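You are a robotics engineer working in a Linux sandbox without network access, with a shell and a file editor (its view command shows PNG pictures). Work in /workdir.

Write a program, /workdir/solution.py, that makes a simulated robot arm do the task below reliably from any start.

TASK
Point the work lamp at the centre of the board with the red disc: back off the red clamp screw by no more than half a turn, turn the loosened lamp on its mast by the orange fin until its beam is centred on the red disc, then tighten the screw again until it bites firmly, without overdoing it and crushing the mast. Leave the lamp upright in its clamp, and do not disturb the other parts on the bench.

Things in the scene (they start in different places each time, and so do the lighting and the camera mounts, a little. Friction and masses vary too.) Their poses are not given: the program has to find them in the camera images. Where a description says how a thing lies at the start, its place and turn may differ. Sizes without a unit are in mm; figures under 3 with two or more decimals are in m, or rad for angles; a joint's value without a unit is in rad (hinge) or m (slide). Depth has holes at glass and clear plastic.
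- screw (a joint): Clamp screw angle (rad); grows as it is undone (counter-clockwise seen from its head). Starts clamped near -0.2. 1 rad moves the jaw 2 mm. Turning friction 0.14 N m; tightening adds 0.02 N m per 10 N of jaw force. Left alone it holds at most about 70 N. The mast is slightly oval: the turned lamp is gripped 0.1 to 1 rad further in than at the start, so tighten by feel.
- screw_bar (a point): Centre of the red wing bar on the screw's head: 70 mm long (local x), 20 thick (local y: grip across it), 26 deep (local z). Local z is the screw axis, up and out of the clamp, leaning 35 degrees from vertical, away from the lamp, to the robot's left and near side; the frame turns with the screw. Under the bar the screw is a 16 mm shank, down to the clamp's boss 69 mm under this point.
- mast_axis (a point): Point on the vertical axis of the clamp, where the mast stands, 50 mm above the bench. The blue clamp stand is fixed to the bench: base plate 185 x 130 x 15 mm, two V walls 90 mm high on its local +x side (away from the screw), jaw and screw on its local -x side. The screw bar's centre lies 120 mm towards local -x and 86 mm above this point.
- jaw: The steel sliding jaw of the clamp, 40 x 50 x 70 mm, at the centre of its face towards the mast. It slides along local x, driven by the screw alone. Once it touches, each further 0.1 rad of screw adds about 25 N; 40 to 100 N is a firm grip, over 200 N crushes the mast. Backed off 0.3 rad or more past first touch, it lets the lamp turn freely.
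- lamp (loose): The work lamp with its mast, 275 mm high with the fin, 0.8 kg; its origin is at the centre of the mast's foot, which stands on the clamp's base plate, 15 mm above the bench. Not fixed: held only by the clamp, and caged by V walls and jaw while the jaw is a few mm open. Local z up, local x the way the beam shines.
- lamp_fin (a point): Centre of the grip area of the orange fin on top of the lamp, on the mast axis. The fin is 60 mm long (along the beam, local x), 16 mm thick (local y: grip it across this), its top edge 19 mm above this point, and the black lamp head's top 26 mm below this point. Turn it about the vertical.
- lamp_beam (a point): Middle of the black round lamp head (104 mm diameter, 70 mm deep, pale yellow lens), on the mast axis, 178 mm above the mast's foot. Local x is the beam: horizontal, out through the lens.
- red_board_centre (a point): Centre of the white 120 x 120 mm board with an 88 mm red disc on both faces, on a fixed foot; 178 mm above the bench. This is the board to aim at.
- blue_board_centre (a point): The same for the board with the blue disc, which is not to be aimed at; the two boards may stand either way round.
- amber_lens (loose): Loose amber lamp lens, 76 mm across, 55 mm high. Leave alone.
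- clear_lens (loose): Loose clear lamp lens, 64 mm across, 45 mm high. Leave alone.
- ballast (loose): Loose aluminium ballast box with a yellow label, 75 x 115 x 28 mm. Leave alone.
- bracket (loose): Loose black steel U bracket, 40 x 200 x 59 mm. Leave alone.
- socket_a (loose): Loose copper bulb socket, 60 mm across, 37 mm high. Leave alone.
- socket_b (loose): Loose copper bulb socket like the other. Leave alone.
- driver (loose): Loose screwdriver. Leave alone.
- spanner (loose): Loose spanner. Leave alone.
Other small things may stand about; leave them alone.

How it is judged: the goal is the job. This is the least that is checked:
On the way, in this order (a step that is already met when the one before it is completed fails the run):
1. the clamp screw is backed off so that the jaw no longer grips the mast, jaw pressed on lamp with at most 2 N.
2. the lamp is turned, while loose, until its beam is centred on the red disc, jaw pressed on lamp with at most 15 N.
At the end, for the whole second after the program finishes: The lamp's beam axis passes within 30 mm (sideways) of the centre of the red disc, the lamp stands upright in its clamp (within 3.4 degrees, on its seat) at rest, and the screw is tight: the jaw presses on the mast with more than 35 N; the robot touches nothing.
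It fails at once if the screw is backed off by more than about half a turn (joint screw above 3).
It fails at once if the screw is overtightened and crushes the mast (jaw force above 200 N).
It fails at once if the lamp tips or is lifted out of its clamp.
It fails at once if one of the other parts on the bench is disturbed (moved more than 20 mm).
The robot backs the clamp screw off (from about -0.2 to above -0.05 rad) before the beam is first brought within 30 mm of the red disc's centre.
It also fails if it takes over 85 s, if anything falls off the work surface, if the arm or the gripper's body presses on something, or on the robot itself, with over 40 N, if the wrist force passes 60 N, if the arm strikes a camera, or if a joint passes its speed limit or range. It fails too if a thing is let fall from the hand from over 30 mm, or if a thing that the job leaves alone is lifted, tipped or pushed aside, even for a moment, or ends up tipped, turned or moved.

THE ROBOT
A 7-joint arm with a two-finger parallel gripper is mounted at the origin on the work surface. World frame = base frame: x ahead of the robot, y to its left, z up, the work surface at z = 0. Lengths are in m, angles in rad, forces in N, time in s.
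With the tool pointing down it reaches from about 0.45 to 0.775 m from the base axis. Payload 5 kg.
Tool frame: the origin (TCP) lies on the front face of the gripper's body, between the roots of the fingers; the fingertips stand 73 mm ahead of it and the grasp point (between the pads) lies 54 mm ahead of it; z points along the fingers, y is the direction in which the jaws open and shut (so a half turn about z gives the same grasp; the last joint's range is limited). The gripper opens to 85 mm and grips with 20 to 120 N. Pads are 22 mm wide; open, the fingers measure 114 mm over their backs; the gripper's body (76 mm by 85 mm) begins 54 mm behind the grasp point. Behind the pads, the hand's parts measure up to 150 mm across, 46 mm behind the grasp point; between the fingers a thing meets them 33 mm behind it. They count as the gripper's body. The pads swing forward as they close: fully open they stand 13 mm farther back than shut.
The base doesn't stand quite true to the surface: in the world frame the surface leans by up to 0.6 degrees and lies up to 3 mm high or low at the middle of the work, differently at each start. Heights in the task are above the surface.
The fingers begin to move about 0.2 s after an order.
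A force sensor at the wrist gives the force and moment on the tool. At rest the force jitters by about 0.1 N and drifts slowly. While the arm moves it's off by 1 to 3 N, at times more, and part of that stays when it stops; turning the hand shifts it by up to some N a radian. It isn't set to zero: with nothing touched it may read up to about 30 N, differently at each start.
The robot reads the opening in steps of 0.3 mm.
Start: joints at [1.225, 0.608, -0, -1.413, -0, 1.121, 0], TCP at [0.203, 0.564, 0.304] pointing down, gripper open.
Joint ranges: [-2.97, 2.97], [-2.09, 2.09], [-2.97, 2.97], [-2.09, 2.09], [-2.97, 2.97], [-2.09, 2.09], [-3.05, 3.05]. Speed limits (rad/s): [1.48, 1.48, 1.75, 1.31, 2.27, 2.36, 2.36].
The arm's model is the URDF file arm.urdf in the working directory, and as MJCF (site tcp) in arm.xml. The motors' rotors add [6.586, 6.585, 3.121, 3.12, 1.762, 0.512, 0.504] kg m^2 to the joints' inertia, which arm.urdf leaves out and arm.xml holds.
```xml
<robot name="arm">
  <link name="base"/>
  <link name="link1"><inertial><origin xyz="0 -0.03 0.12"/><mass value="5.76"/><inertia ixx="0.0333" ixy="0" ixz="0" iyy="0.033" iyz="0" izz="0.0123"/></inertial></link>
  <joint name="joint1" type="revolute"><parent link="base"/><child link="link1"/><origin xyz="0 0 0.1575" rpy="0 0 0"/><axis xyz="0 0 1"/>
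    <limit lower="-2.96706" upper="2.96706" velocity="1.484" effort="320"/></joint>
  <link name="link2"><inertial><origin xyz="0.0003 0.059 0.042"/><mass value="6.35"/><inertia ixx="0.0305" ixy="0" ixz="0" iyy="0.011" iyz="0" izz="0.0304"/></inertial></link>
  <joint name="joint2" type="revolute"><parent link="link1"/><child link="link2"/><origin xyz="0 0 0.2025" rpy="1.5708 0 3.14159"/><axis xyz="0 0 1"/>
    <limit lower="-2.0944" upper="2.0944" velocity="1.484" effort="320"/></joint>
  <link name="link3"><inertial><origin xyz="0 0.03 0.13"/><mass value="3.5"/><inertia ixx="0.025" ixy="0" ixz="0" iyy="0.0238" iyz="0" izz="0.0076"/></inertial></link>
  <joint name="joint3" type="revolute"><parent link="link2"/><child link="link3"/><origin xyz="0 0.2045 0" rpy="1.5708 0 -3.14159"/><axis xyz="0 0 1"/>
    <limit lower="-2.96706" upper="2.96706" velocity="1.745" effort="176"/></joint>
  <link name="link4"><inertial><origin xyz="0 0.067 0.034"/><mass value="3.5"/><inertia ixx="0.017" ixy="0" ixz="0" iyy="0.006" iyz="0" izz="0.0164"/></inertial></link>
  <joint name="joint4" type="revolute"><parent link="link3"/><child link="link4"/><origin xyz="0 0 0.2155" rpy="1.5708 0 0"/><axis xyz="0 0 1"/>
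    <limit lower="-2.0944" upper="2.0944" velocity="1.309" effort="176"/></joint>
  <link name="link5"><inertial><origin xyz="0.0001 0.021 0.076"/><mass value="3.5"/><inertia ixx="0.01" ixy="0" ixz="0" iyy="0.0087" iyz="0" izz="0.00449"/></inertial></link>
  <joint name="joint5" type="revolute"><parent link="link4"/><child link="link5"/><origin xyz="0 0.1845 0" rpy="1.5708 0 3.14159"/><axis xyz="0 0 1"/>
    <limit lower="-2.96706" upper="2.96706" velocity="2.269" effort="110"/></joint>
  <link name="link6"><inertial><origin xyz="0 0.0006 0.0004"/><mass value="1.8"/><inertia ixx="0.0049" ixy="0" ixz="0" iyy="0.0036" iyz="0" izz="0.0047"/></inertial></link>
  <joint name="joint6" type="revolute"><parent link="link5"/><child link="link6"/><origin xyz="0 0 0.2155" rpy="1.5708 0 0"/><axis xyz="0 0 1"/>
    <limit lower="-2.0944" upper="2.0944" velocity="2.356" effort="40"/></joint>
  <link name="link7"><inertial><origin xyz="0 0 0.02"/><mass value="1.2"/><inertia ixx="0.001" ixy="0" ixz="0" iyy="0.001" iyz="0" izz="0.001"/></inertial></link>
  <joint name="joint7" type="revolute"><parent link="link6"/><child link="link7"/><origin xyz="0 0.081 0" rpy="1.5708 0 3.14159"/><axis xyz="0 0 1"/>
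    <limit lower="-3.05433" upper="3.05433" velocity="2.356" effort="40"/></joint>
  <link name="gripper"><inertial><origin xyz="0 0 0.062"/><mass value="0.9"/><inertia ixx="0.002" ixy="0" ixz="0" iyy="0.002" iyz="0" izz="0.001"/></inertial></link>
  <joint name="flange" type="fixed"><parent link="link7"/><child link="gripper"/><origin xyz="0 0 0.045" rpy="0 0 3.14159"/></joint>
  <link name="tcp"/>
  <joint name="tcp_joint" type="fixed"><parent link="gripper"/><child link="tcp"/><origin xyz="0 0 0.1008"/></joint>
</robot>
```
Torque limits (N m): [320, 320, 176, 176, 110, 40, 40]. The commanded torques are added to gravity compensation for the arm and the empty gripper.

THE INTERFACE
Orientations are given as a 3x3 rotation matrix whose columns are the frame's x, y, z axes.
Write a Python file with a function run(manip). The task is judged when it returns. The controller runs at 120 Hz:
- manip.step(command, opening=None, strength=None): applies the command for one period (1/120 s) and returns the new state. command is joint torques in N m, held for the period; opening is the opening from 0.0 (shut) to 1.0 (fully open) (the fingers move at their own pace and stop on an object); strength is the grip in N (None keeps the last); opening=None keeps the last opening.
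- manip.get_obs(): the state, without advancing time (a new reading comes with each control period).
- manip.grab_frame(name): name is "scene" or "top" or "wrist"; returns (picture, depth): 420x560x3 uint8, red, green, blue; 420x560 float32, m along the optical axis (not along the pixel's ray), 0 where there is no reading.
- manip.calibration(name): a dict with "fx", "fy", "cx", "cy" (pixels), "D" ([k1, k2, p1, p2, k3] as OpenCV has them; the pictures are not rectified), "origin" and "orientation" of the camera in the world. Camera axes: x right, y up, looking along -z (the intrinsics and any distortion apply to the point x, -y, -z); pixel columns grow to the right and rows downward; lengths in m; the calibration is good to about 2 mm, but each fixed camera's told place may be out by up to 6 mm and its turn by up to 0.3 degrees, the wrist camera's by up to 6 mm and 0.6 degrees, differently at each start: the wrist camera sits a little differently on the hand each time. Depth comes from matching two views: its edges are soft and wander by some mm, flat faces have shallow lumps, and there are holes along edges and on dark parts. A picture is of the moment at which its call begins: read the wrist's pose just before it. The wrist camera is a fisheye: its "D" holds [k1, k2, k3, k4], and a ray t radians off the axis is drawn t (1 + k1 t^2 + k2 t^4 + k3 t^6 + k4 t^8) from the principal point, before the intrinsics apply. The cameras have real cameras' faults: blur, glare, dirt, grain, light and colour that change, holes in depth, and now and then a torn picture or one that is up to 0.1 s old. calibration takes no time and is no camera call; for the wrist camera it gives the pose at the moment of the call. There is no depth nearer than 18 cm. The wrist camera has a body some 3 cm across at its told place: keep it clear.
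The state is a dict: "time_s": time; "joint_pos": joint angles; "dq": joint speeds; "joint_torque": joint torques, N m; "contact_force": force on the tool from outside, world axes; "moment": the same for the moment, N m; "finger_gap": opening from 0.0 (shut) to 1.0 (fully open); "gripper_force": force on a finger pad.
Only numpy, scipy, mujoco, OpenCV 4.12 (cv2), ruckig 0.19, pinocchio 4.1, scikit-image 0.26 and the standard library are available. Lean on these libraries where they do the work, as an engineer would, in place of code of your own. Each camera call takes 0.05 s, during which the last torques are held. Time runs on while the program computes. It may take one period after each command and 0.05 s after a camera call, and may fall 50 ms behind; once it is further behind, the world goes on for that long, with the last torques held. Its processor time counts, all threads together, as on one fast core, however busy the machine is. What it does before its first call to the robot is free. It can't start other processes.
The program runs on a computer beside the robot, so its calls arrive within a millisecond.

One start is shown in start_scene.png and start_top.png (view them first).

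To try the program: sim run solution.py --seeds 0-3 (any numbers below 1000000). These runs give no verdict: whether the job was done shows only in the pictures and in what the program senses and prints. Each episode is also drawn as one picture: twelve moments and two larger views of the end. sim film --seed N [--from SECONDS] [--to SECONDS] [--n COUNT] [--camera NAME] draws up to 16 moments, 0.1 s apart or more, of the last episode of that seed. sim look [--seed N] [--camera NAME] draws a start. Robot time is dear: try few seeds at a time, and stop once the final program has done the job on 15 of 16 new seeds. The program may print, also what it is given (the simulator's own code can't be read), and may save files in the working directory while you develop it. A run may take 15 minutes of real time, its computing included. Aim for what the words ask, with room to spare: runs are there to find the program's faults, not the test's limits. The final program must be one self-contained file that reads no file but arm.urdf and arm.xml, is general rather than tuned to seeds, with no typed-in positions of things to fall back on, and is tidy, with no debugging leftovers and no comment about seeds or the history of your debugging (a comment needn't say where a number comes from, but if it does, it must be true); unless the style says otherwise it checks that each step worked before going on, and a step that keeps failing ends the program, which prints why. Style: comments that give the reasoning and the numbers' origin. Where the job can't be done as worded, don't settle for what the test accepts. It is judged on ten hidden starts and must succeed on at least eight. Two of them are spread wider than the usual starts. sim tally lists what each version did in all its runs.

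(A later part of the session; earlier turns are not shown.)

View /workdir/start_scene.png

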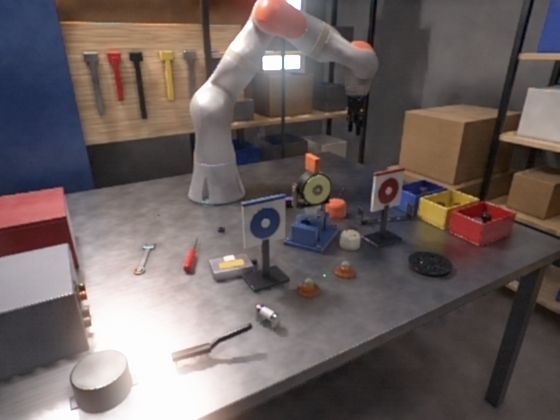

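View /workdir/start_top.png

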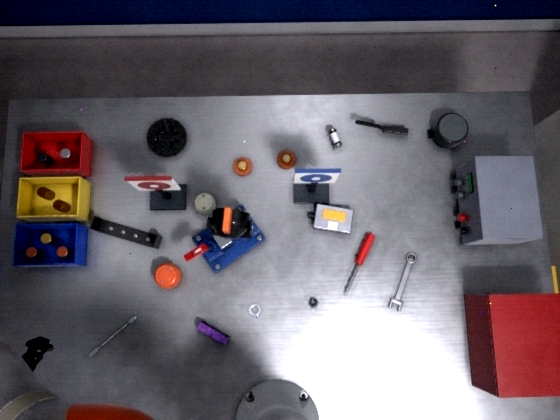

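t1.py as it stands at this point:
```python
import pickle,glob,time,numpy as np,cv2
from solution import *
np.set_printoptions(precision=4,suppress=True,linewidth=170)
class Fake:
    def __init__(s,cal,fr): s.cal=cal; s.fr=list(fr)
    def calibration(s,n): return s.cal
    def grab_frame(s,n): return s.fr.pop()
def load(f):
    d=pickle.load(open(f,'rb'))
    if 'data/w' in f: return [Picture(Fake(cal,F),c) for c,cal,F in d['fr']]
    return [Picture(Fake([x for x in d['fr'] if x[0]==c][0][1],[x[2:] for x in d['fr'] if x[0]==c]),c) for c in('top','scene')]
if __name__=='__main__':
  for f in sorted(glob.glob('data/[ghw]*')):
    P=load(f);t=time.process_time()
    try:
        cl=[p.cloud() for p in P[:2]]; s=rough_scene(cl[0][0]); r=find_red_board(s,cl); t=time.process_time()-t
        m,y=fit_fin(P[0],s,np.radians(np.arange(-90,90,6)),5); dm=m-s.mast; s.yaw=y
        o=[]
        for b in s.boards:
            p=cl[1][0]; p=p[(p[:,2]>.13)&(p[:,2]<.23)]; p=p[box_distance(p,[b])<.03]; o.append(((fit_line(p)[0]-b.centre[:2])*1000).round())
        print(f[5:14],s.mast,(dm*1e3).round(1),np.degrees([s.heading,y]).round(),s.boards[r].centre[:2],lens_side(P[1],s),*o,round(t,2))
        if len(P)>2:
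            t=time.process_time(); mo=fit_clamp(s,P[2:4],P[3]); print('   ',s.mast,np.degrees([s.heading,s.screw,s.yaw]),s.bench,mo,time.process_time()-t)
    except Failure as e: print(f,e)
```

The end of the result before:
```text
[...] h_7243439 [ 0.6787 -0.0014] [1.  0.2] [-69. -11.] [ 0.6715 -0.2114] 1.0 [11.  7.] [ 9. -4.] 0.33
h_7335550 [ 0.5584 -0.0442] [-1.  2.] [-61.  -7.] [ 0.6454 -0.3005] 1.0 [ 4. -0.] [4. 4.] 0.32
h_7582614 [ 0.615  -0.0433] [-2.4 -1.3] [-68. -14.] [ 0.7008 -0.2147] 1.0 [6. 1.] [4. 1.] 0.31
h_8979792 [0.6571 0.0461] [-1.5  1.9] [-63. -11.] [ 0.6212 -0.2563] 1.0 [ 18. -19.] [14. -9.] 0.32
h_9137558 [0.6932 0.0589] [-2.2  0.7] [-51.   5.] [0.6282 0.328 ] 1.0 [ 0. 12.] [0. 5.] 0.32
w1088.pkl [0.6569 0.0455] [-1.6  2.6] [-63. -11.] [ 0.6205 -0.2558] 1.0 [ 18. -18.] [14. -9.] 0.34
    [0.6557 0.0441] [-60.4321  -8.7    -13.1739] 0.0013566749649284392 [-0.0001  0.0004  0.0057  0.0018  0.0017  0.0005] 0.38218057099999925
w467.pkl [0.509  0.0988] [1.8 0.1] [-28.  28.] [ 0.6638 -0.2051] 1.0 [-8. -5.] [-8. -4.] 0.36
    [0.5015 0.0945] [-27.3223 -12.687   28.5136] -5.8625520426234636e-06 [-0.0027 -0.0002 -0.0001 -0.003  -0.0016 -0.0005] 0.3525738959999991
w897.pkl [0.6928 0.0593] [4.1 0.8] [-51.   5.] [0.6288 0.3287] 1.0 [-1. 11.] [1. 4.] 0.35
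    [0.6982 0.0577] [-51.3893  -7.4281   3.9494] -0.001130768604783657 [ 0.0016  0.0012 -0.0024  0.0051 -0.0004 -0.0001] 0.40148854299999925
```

```bash
cd /workdir; cat > t2.py <<'E'
from t1 import *
import sys
class M:
    def get_obs(s): return dict(joint_pos=np.array([1.225,.608,0,-1.413,0,1.121,0]),contact_force=np.zeros(3))
arm=Arm(M())
q=np.array([.3,.5,.4,-1.2,.5,1.,-.7]);assert np.allclose(joints_for(*arm.pose(q),.4),q,atol=1e-3)
def sim(s):
    pl=Planner(arm,s);out=[];T=0
    def view():
        ax=turn('z',np.radians(np.arange(-180,180,15)))@HAND_DOWN
        P=joints_for(np.r_[s.mast,.47]-ax@[.0755,.0245,-.125],ax);P=P[in_range(P)]
        g=min(P,key=lambda q:np.linalg.norm(q-arm.reference));pl.transit(g);arm.reference=g
    arm.reference=M().get_obs()['joint_pos'];view()
    s0=s.screw
    for goal,stop in((s0+BACK_OFF,s0+BACK_OFF-.05),(s0+BACK_OFF-MOST_TIGHTENING,s0-1.15)):
        while (stop-s.screw)*np.sign(goal-s0)>0:
            t=time.process_time();w,p,e=pl.stroke(goal);tr=pl.transit(w[0]);T=max(T,time.process_time()-t)
            ax=arm.pose(p[0])[1];b=s.bar().axes
            out.append('%+.0f°%s:%.2f'%(np.degrees(np.arcsin(-ax[:,2]@b[:,0])),'f'*int(ax[:,0]@b[:,0]<0)+'s'*int(p[0,2]!=0),e-s.screw))
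            s.screw=e;arm.reference=pl.way_out(*arm.pose(p[-1]),p[-1,2],.004)[-1]
        view();out.append('|')
        if s.target is not None: s.yaw=bearing(s.target-s.mast)
    return ' '.join(out),round(T,2)
if __name__=='__main__':
  for f in sorted(glob.glob('data/[gh]*')):
    P=load(f);cl=[p.cloud() for p in P[:2]]; s=rough_scene(cl[0][0]); s.target=s.boards[find_red_board(s,cl)].centre[:2];s.screw=-.2
    try: print(s.mast,round(np.degrees(s.heading)),*sim(s))
    except Failure as e: print(s.mast,round(np.degrees(s.heading)),e,s.screw)
  for x in(.45,.5,.55,.74):
   for y in(-.12,.12):
    for h in(-15,-30,-50,-100):
      s=Scene(np.array([x,y]),np.radians(h),0.,[Box(np.array([.66,k,0]),turn('z',np.pi/2),np.array([.068,.012,.25])) for k in(-.3,.3)]);s.target=np.array([.66,.3]);s.screw=-.2
      r=np.hypot(*s.bar().centre[:2]).round(3)
      try: print(x,y,h,r,*sim(s))
      except Failure as e: print(x,y,h,r,e,s.screw)
E
python3 t2.py; python3 -c "
from t1 import *
rows=[]
for f in sorted(glob.glob('data/w*')):
    P=load(f);s=rough_scene(P[0].cloud()[0]);mo=fit_clamp(s,P[2:4],P[3]);r=[]
    for p in P[2:5]+P[2:3]*(len(P)<5):
        im=cv2.resize(p.colour.astype(np.uint8)[...,::-1],None,fx=5,fy=5,interpolation=cv2.INTER_CUBIC)
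        for b in(fin_box(s.mast,s.yaw,s.bench),s.bar()): cv2.polylines(im,[((p.outline(b,mo)[0]+.5)*5).astype(np.int32)],True,(0,255,0))
        c=(p.project(np.array([(s.bar().centre+np.r_[s.mast,.27])/2]))[0]*5).astype(int);r.append(im[c[1]-300:c[1]+300,c[0]-300:c[0]+300])
    rows.append(np.hstack(r))
cv2.imwrite('m.png',np.vstack(rows))"
```

View /workdir/m.png

```text
[ 0.6266 -0.0491] -75 +10°:0.72 -5°:0.13 | +25°f:-2.30 | 0.49
[ 0.6177 -0.0071] -29 the wing bar cannot be gripped and turned within the arm's range -0.4629032258064516
[0.6565 0.0442] -56 +0°:0.85 | +10°f:-2.30 | 0.17
[ 0.6466 -0.0923] -87 +15°:0.85 | +40°fs:-2.30 | 0.22
[0.6269 0.0157] -70 +0°:0.85 | +0°f:-2.30 | 0.19
[ 0.7053 -0.0176] -61 +5°:0.85 | +20°f:-2.30 | 0.18
[0.509  0.0988] -28 the wing bar cannot be gripped and turned within the arm's range -0.2
[ 0.6148 -0.0069] -76 +0°:0.85 | +5°f:-2.30 | 0.19
[ 0.5426 -0.0872] -58 +20°:0.85 | +10°:-0.67 -35°f:-1.63 | 0.19
[0.4972 0.0345] -61 the wing bar cannot be gripped and turned within the arm's range -1.1412442396313365
[0.6672 0.056 ] -83 +15°:0.85 | +40°fs:-2.30 | 0.22
[ 0.5613 -0.0004] -35 the wing bar cannot be gripped and turned within the arm's range -0.09193548387096784
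[ 0.5406 -0.0522] -72 the wing bar cannot be gripped and turned within the arm's range -1.303763440860215
[ 0.4733 -0.0207] -71 +0°:0.85 | +0°f:-1.85 -35°:-0.17 | 0.19
[ 0.5467 -0.0164] -44 the wing bar cannot be gripped and turned within the arm's range -0.2
[0.6235 0.062 ] -61 +0°:0.85 | +0°f:-2.30 | 0.18
[ 0.5762 -0.0839] -72 +0°:0.85 | +0°f:-2.30 | 0.17
[0.6038 0.0537] -76 the wing bar cannot be gripped and turned within the arm's range -0.003846153846153888
[ 0.4674 -0.1073] -81 the wing bar cannot be gripped and turned within the arm's range -0.9504608294930876
[0.5489 0.0017] -43 +30°f:0.85 | +20°:-0.67 +30°f:-0.21 -35°f:-1.42 | 0.17
[ 0.4893 -0.0002] -56 the wing bar cannot be gripped and turned within the arm's range -1.1319941348973606
[ 0.6787 -0.0014] -69 the wing bar cannot be gripped and turned within the arm's range 0.2576923076923076
[ 0.5584 -0.0442] -61 +0°:0.85 | +0°f:-2.30 | 0.17
[ 0.615  -0.0433] -68 +0°:0.85 | +10°f:-2.30 | 0.21
[0.6571 0.0461] -63 +0°:0.85 | +0°f:-2.30 | 0.17
[0.6932 0.0589] -51 +10°:0.72 -10°:0.13 | +20°s:-1.93 -0°s:-0.37 | 0.56
0.45 -0.12 -15 0.346 the wing bar cannot be gripped and turned within the arm's range -0.2
0.45 -0.12 -30 0.351 the wing bar cannot be gripped and turned within the arm's range -0.2
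0.45 -0.12 -50 0.374 the wing bar cannot be gripped and turned within the arm's range -0.2
0.45 -0.12 -100 0.471 +0°:0.85 | +0°f:-2.30 | 0.08
0.45 0.12 -15 0.367 the wing bar cannot be gripped and turned within the arm's range -0.2
0.45 0.12 -30 0.39 the wing bar cannot be gripped and turned within the arm's range -0.2
0.45 0.12 -50 0.429 the wing bar cannot be gripped and turned within the arm's range -1.0712903225806452
0.45 0.12 -100 0.528 -0°:0.85 | +0°f:-2.30 | 0.07
0.5 -0.12 -15 0.394 the wing bar cannot be gripped and turned within the arm's range -0.2
0.5 -0.12 -30 0.401 the wing bar cannot be gripped and turned within the arm's range -0.2
0.5 -0.12 -50 0.424 the wing bar cannot be gripped and turned within the arm's range -0.2
0.5 -0.12 -100 0.521 +0°:0.85 | +0°f:-2.30 | 0.08
0.5 0.12 -15 0.413 the wing bar cannot be gripped and turned within the arm's range -0.2
0.5 0.12 -30 0.435 the wing bar cannot be gripped and turned within the arm's range -0.2
0.5 0.12 -50 0.473 the wing bar cannot be gripped and turned within the arm's range -1.1412442396313365
0.5 0.12 -100 0.573 -0°:0.85 | +5°f:-2.30 | 0.09
0.55 -0.12 -15 0.443 the wing bar cannot be gripped and turned within the arm's range 0.6499999999999999
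0.55 -0.12 -30 0.45 the wing bar cannot be gripped and turned within the arm's range 0.6499999999999999
0.55 -0.12 -50 0.474 the wing bar cannot be gripped and turned within the arm's range -0.16612903225806452
0.55 -0.12 -100 0.571 +0°:0.85 | +0°f:-2.30 | 0.08
0.55 0.12 -15 0.46 the wing bar cannot be gripped and turned within the arm's range 0.13064516129032255
0.55 0.12 -30 0.481 the wing bar cannot be gripped and turned within the arm's range -1.2059516129032257
0.55 0.12 -50 0.518 the wing bar cannot be gripped and turned within the arm's range -1.3262463343108504
0.55 0.12 -100 0.619 the wing bar cannot be gripped and turned within the arm's range -0.2
0.74 -0.12 -15 0.63 +0°s:0.85 | +0°s:-1.93 -40°f:-0.16 | 0.07
0.74 -0.12 -30 0.639 +0°:0.85 | +0°f:-2.30 | 0.08
0.74 -0.12 -50 0.663 +0°:0.85 | +0°f:-2.30 | 0.09
0.74 -0.12 -100 0.761 -0°:0.85 | -0°f:-2.30 | 0.09
0.74 0.12 -15 0.642 +0°:0.85 | +0°f:-2.30 | 0.08
0.74 0.12 -30 0.661 the wing bar cannot be gripped and turned within the arm's range -0.2
0.74 0.12 -50 0.696 the wing bar cannot be gripped and turned within the arm's range -0.2
0.74 0.12 -100 0.797 the wing bar cannot be gripped and turned within the arm's range -0.2
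```

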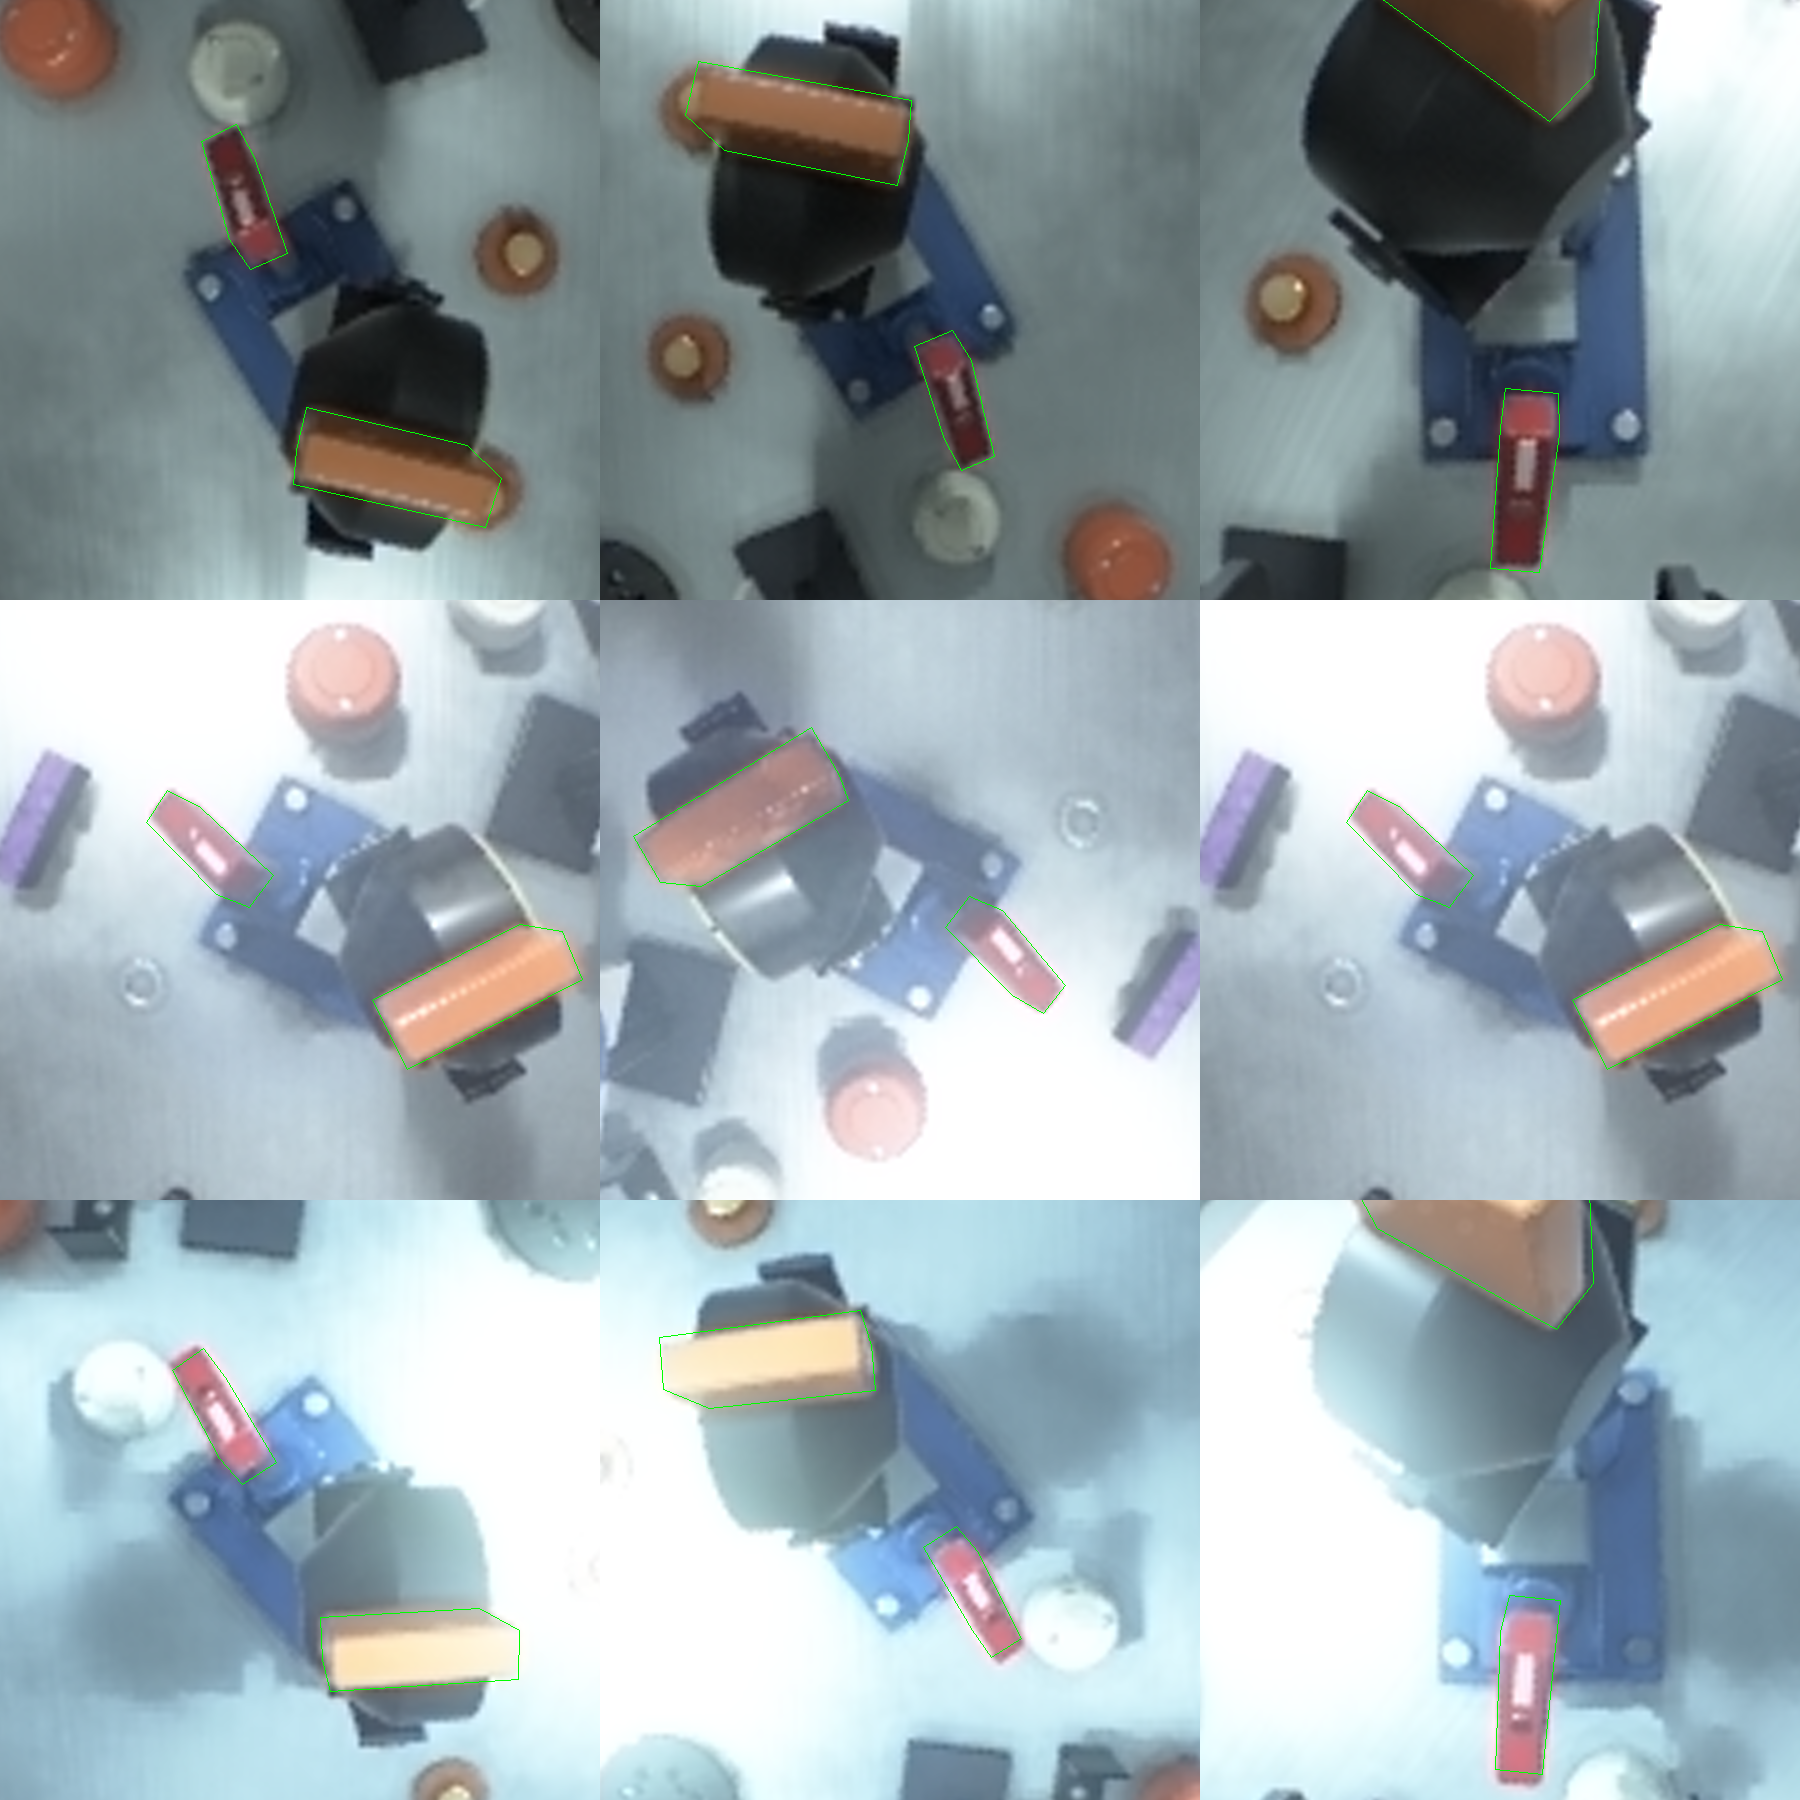

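```bash
cd /workdir; cat > t3.py <<'E'
from t2 import *
def chart(s):
    pl=Planner(arm,s); ang=np.arange(.7,-1.45,-.1); lines=[]
    for tilt in np.radians(range(40,-61,-10)):
        L='%4.0f '%np.degrees(tilt)
        for flip in (0,np.pi):
            bar=s.bar(ang);sb=max(0, BAR_HALF[0] * abs(np.sin(tilt)) + BAR_HALF[2] * np.cos(tilt) - 0.022)
            axes=bar.axes@turn('y',tilt)@turn('z',flip)@HAND_DOWN;pla=bar.centre-sb*axes[:,:,2];Q=joints_for(pla,axes)
            for a,q,p,R in zip(ang,Q,pla,axes):
                s.screw=a
                balls=p+HAND_BALLS[:,:3]@R.T; G=np.array([box_distance(balls,[b]) for b in s.obstacles(False)]+[balls[:,2]-CLUTTER_HEIGHT])-HAND_BALLS[:,3]
                if G.min()<pl.MARGIN: c='LLLYFCRBBZ'[G.min(1).argmin()]
                elif np.isnan(q).any(): c='n'
                elif not in_range(q[None])[0]: c=str(np.argmax(abs(q)-JOINT_RANGE)+1) if q[5]>.2 else 's'
                elif pl.way_out(p,R,0,pl.MARGIN) is None: c='x'
                else: c='.'
                L+=c
            L+='  '
        lines.append(L)
    return lines
out=[]
for n in ('g1','h_11085','h_2381','h_5637','h_5655','h_5842','h_6300','h_6677','h_7243','g3'):
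    P=load(glob.glob(f'data/{n}*')[0]);cl=[p.cloud() for p in P[:2]]; s=rough_scene(cl[0][0]); s.target=s.boards[find_red_board(s,cl)].centre[:2];s.yaw=bearing(s.target-s.mast)
    out.append([('%s %s %.0f'%(n,s.mast.round(2),np.degrees(s.heading))).ljust(53)]+chart(s))
for i in range(0,10,2):
    for a,b in zip(out[i],out[i+1]): print(a,'   ',b)
E
python3 t3.py
```

```text
g1 [ 0.62 -0.01] -29                                      h_11085 [0.51 0.1 ] -28                              
  40 YYLFFFLLYYYYYYYYYYYYYY  YYYYYLYYYYYYYYYYYYYYYY         40 LLLFFFFLLLLL444444LLL4  L......LLLLL444444LLL4  
  30 YYLLLL........444YYYYY  YY............444YYYYY         30 ...FFFF4444444ssss4444  .......4444444ssss4444  
  20 ...........x44ssssssYY  ...........x44ssssssYY         20 ..44444444444sssss4444  ..44444444444sssss4444  
  10 ....x.444444444444444Y  ....x.444444444444444Y         10 4444444444444444444444  4444444444444444444444  
   0 4444444444444444744444  4444444444444444444444          0 4444444444444444444444  4444444444444444444444  
 -10 Y44444444444444774444.  Y44444444444444444444.        -10 4444444444444444444444  4444444444444444444444  
 -20 444444444444477777x...  4444444444444444......        -20 4444444444447444444...  4444444444444444444...  
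 -30 4444444444777777777x..  44444444444444........        -30 RR44444444777777x.....  RR444444444444........  
 -40 44444444447777777777x.  ZZZZZZZZZZZ4..........        -40 RRR444444477777xx.....  RRRZZZZZZZZ4..........  
 -50 4444444444777777777777  ZZZZZZZZZZZZZZZ.......        -50 RRR444444777777xx.....  RRZZZZZZZZZZZZZ.......  
 -60 ZZZZZZZZZZZZZZZZ777777  ZZZZZZZZZZZZZZZZZZ....        -60 RRRZZZZZZZZZZZZZx.....  RRZZZZZZZZZZZZZZZZ....  
h_2381 [0.5  0.03] -61                                    h_5637 [ 0.56 -0.  ] -35                             
  40 YYLLLLLLLYYYYYYYYYYYYY  YYYYYYYYYYYYYYYYYYYYYY         40 YYLLFLLYYYYYYYYYYYYYYY  YYYYYYYYYYYYYYYYYYYYYY  
  30 YY......YY4444YYYYYYYY  YY......YY4444YYYYYYYY         30 Y..LYYYYY.4444YYYYYYYY  Y...YYYYY.4444YYYYYYYY  
  20 ..........444444YYYYYY  ..........444444YYYYYY         20 .......444444sssYYYYYY  .......444444sssYYYYYY  
  10 .............477YYYYYY  .............444YYYYYY         10 44444444444444444YYYYY  44444444444444444YYYYY  
   0 ..............7YYYYYYY  ...............YYYYYYY          0 4444444444444444YYYYYY  4444444444444444YYYYYY  
 -10 .............77YYYYYYY  ...............YYYYYYY        -10 4444444444444474YYYYYY  4444444444444444YYYYYY  
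 -20 444..........777YYYYYY  444.............YYYYYY        -20 4444444444444777YYYYYY  4444444444444444YYYYYY  
 -30 444..........7777YYYYY  444..............YYYYY        -30 44444444447777777YYYYY  44444444444444...YYYYY  
 -40 444.........777777.YYY  ZZZZZZZZZZZ........YYY        -40 RRR44444447777777x.YYY  RRZZZZZZZZZ4.......YYY  
 -50 444.........777777..YY  ZZZZZZZZZZZZZZZ.....YY        -50 RRRR44444777777777.YYY  RRZZZZZZZZZZZZZ....YYY  
 -60 ZZZZZZZZZZZZZZZZ7776YY  ZZZZZZZZZZZZZZZZZZ66YY        -60 RRRZZZZZZZZZZZZZ77x.YY  ZZZZZZZZZZZZZZZZZZ..YY  
h_5655 [ 0.54 -0.05] -72                                  h_5842 [ 0.55 -0.02] -44                             
  40 YYLFFFLYYYYYYYYYYYYYYY  YYYYYYYYYYYYYYYYYYYYYY         40 .LLFFFFLLL.44444444444  ...........44444444444  
  30 Y.LLL.YYYYY..444YYYYYY  Y.....YYYYY..444YYYYYY         30 ...FFFFL..4444sssss444  ..........4444sssss444  
  20 ...............774YYYY  ................44YYYY         20 .......44444444sss4444  .......44444444sss4444  
  10 ...............77..YYY  ...................YYY         10 .444444444444444444444  .444444444444444444444  
   0 ...............77x.YYY  ...................YYY          0 4444444444444447444444  4444444444444444444444  
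 -10 ..............7777.YYY  ...................YYY        -10 4444444444444477744...  4444444444444444444...  
 -20 ..............7777.YYY  ...................YYY        -20 44444444444477777x....  4444444444444.........  
 -30 ..............77777.YY  ....................YY        -30 444444444477777777....  44444444444...........  
 -40 4.............77777..Y  ZZZZZZZZZZZ..........Y        -40 R44444447777777777x...  RZZZZZZZZZZ...........  
 -50 4.............777777..  ZZZZZZZZZZZZZZZ.......        -50 RR44447777777777777...  ZZZZZZZZZZZZZZZ.......  
 -60 ZZZZZZZZZZZZZZZZ67766B  ZZZZZZZZZZZZZZZZZZ666B        -60 RRZZZZZZZZZZZZZZ777...  ZZZZZZZZZZZZZZZZZZ....  
h_6300 [0.6  0.05] -76                                    h_6677 [ 0.47 -0.11] -81                             
  40 BBLLFFFFLLL.....x.....  BBBBB.................         40 YYLYLLFFLLYYYYYYYYYYYY  YYYYYYYYYYYYYYYYYYYYYY  
  30 BBBBFFFFL.......7.....  BBBBBB................         30 ....YYLLL4444YYYYYYYYY  ....YYYY.4444YYYYYYYYY  
  20 BBBBBBB........77.....  BBBBBBB.......BBBBBBBB         20 .........444444YYYYYYY  .........444444YYYYYYY  
  10 BBBBBBBBBB.....777....  BBBBBBBBBB...BBBBBBBBB         10 ............447YYYYYYY  ............444YYYYYYY  
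   0 BBBBBBBBBBBBB..777....  BBBBBBBBBBBBBBBBBBBBBB          0 .............77YYYYYYY  ...............YYYYYYY  
 -10 BBBBBBBBBBBBBBBBBBBBBB  BBBBBBBBBBBBBBBBBBBBBB        -10 .............77YYYYYYY  ...............YYYYYYY  
 -20 BBBBBBBBBBBBBBBBBBBBBB  BBBBBBBBBBBBBBBBBBBBBB        -20 44...........77YYYYYYY  44.............YYYYYYY  
 -30 ..BBBBBBBBBBBBBBBBBBBB  ..BBBBBBBBBBBBBBBBBBBB        -30 444.........7777YYYYYY  444.............YYYYYY  
 -40 ...BBBBBBBBBBBBBBBBBBB  ZZZZZBBBBBBBBBBBBBBBBB        -40 44..........77777.BBBY  ZZZZZZZZZZZ.......BBBY  
 -50 ...BBBBBBBBBBBBBBBBBBB  ZZZZZZZZZBBBBBBBBBBBBB        -50 44..........7777BBBBBB  ZZZZZZZZZZZZZZZ.BBBBBB  
 -60 ZZZZZZZZZZZZBBBBBBBBBB  ZZZZZZZZZZZZZBBBBBBBBB        -60 ZZZZZZZZZZZZZZZBBBBBBB  ZZZZZZZZZZZZZZZZBBBBBB  
h_7243 [ 0.68 -0.  ] -69                                  g3 [ 0.65 -0.09] -87                                 
  40 .LLFFFFLLL......sss...  BBBBBBB.........sss...         40 .LLLFFFLLL......7.....  ......................  
  30 B..FFFFL.........7....  BBBBBBBBBBBBBBB.......         30 ...FFFFL........7.....  BBBBBBB...............  
  20 BBBB.............77...  BBBBxxxBBBBBBBBBBBBBBB         20 ................77....  BBBBBBBBBBBBBBB.......  
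  10 BBBBBBBB.........77...  BBBBBBBBBBBBBBBBBBBBBB         10 B...............77BBBB  BBBBBBBBBBBBBBBx..BBBB  
   0 BBBBBBBBBBBBBBBBBBBBBB  BBBBBBBBBBBBBBBBBBBBBB          0 BBBBBBBBBBBBBBBBBBBBBB  BBBBBBBBBBBBBBBBBBBBBB  
 -10 BBBBBBBBBBBBBBBBBBBBBB  BBBBBBBBBBBBBBBBBBBBBB        -10 BBBBBBBBBBBBBBBBBBBBBB  BBBBBBBBBBBBBBBBBBBBBB  
 -20 BBBBBBBBBBBBBBBBBBBBBB  BBBBBBBBBBBBBBBBBBBBBB        -20 BBBBBBBBBBBBBBBBBBBBBB  BBBBBBBBBBBBBBBBBBBBBB  
 -30 BBBBBBBBBBBBBBBBBBBBBB  BBBBBBBBBBBBBBBBBBBBBB        -30 BBBBBBBBBBBBBBBBBBBBBB  BBBBBBBBBBBBBBBBBBBBBx  
 -40 BBBBBBBBBBBBBBBBBBBBBB  BBBBBBBBBBBBBBBBBBBBBB        -40 xBBBBBBBBBBBBBBBBBBBBB  ZZBBBBBBBBBBBBBBBBnnnn  
 -50 .BBBBBBBBBBBBBBBBBBBBB  ZZZZZZZZZBBBBBBBBBBBBB        -50 xBBBBBBBBBBBBBBBBBBBBB  ZZZZZBBBBBBBBBBBBnnnnn  
 -60 ZZZZZZZZZZZZBBBBBBBBBB  ZZZZZZZZZZZZBBBBBBBBBB        -60 ZZZZZZBBBBBBBBBBBBBnnn  ZZZZZZZBBBBZZZZZZZnnnn
```

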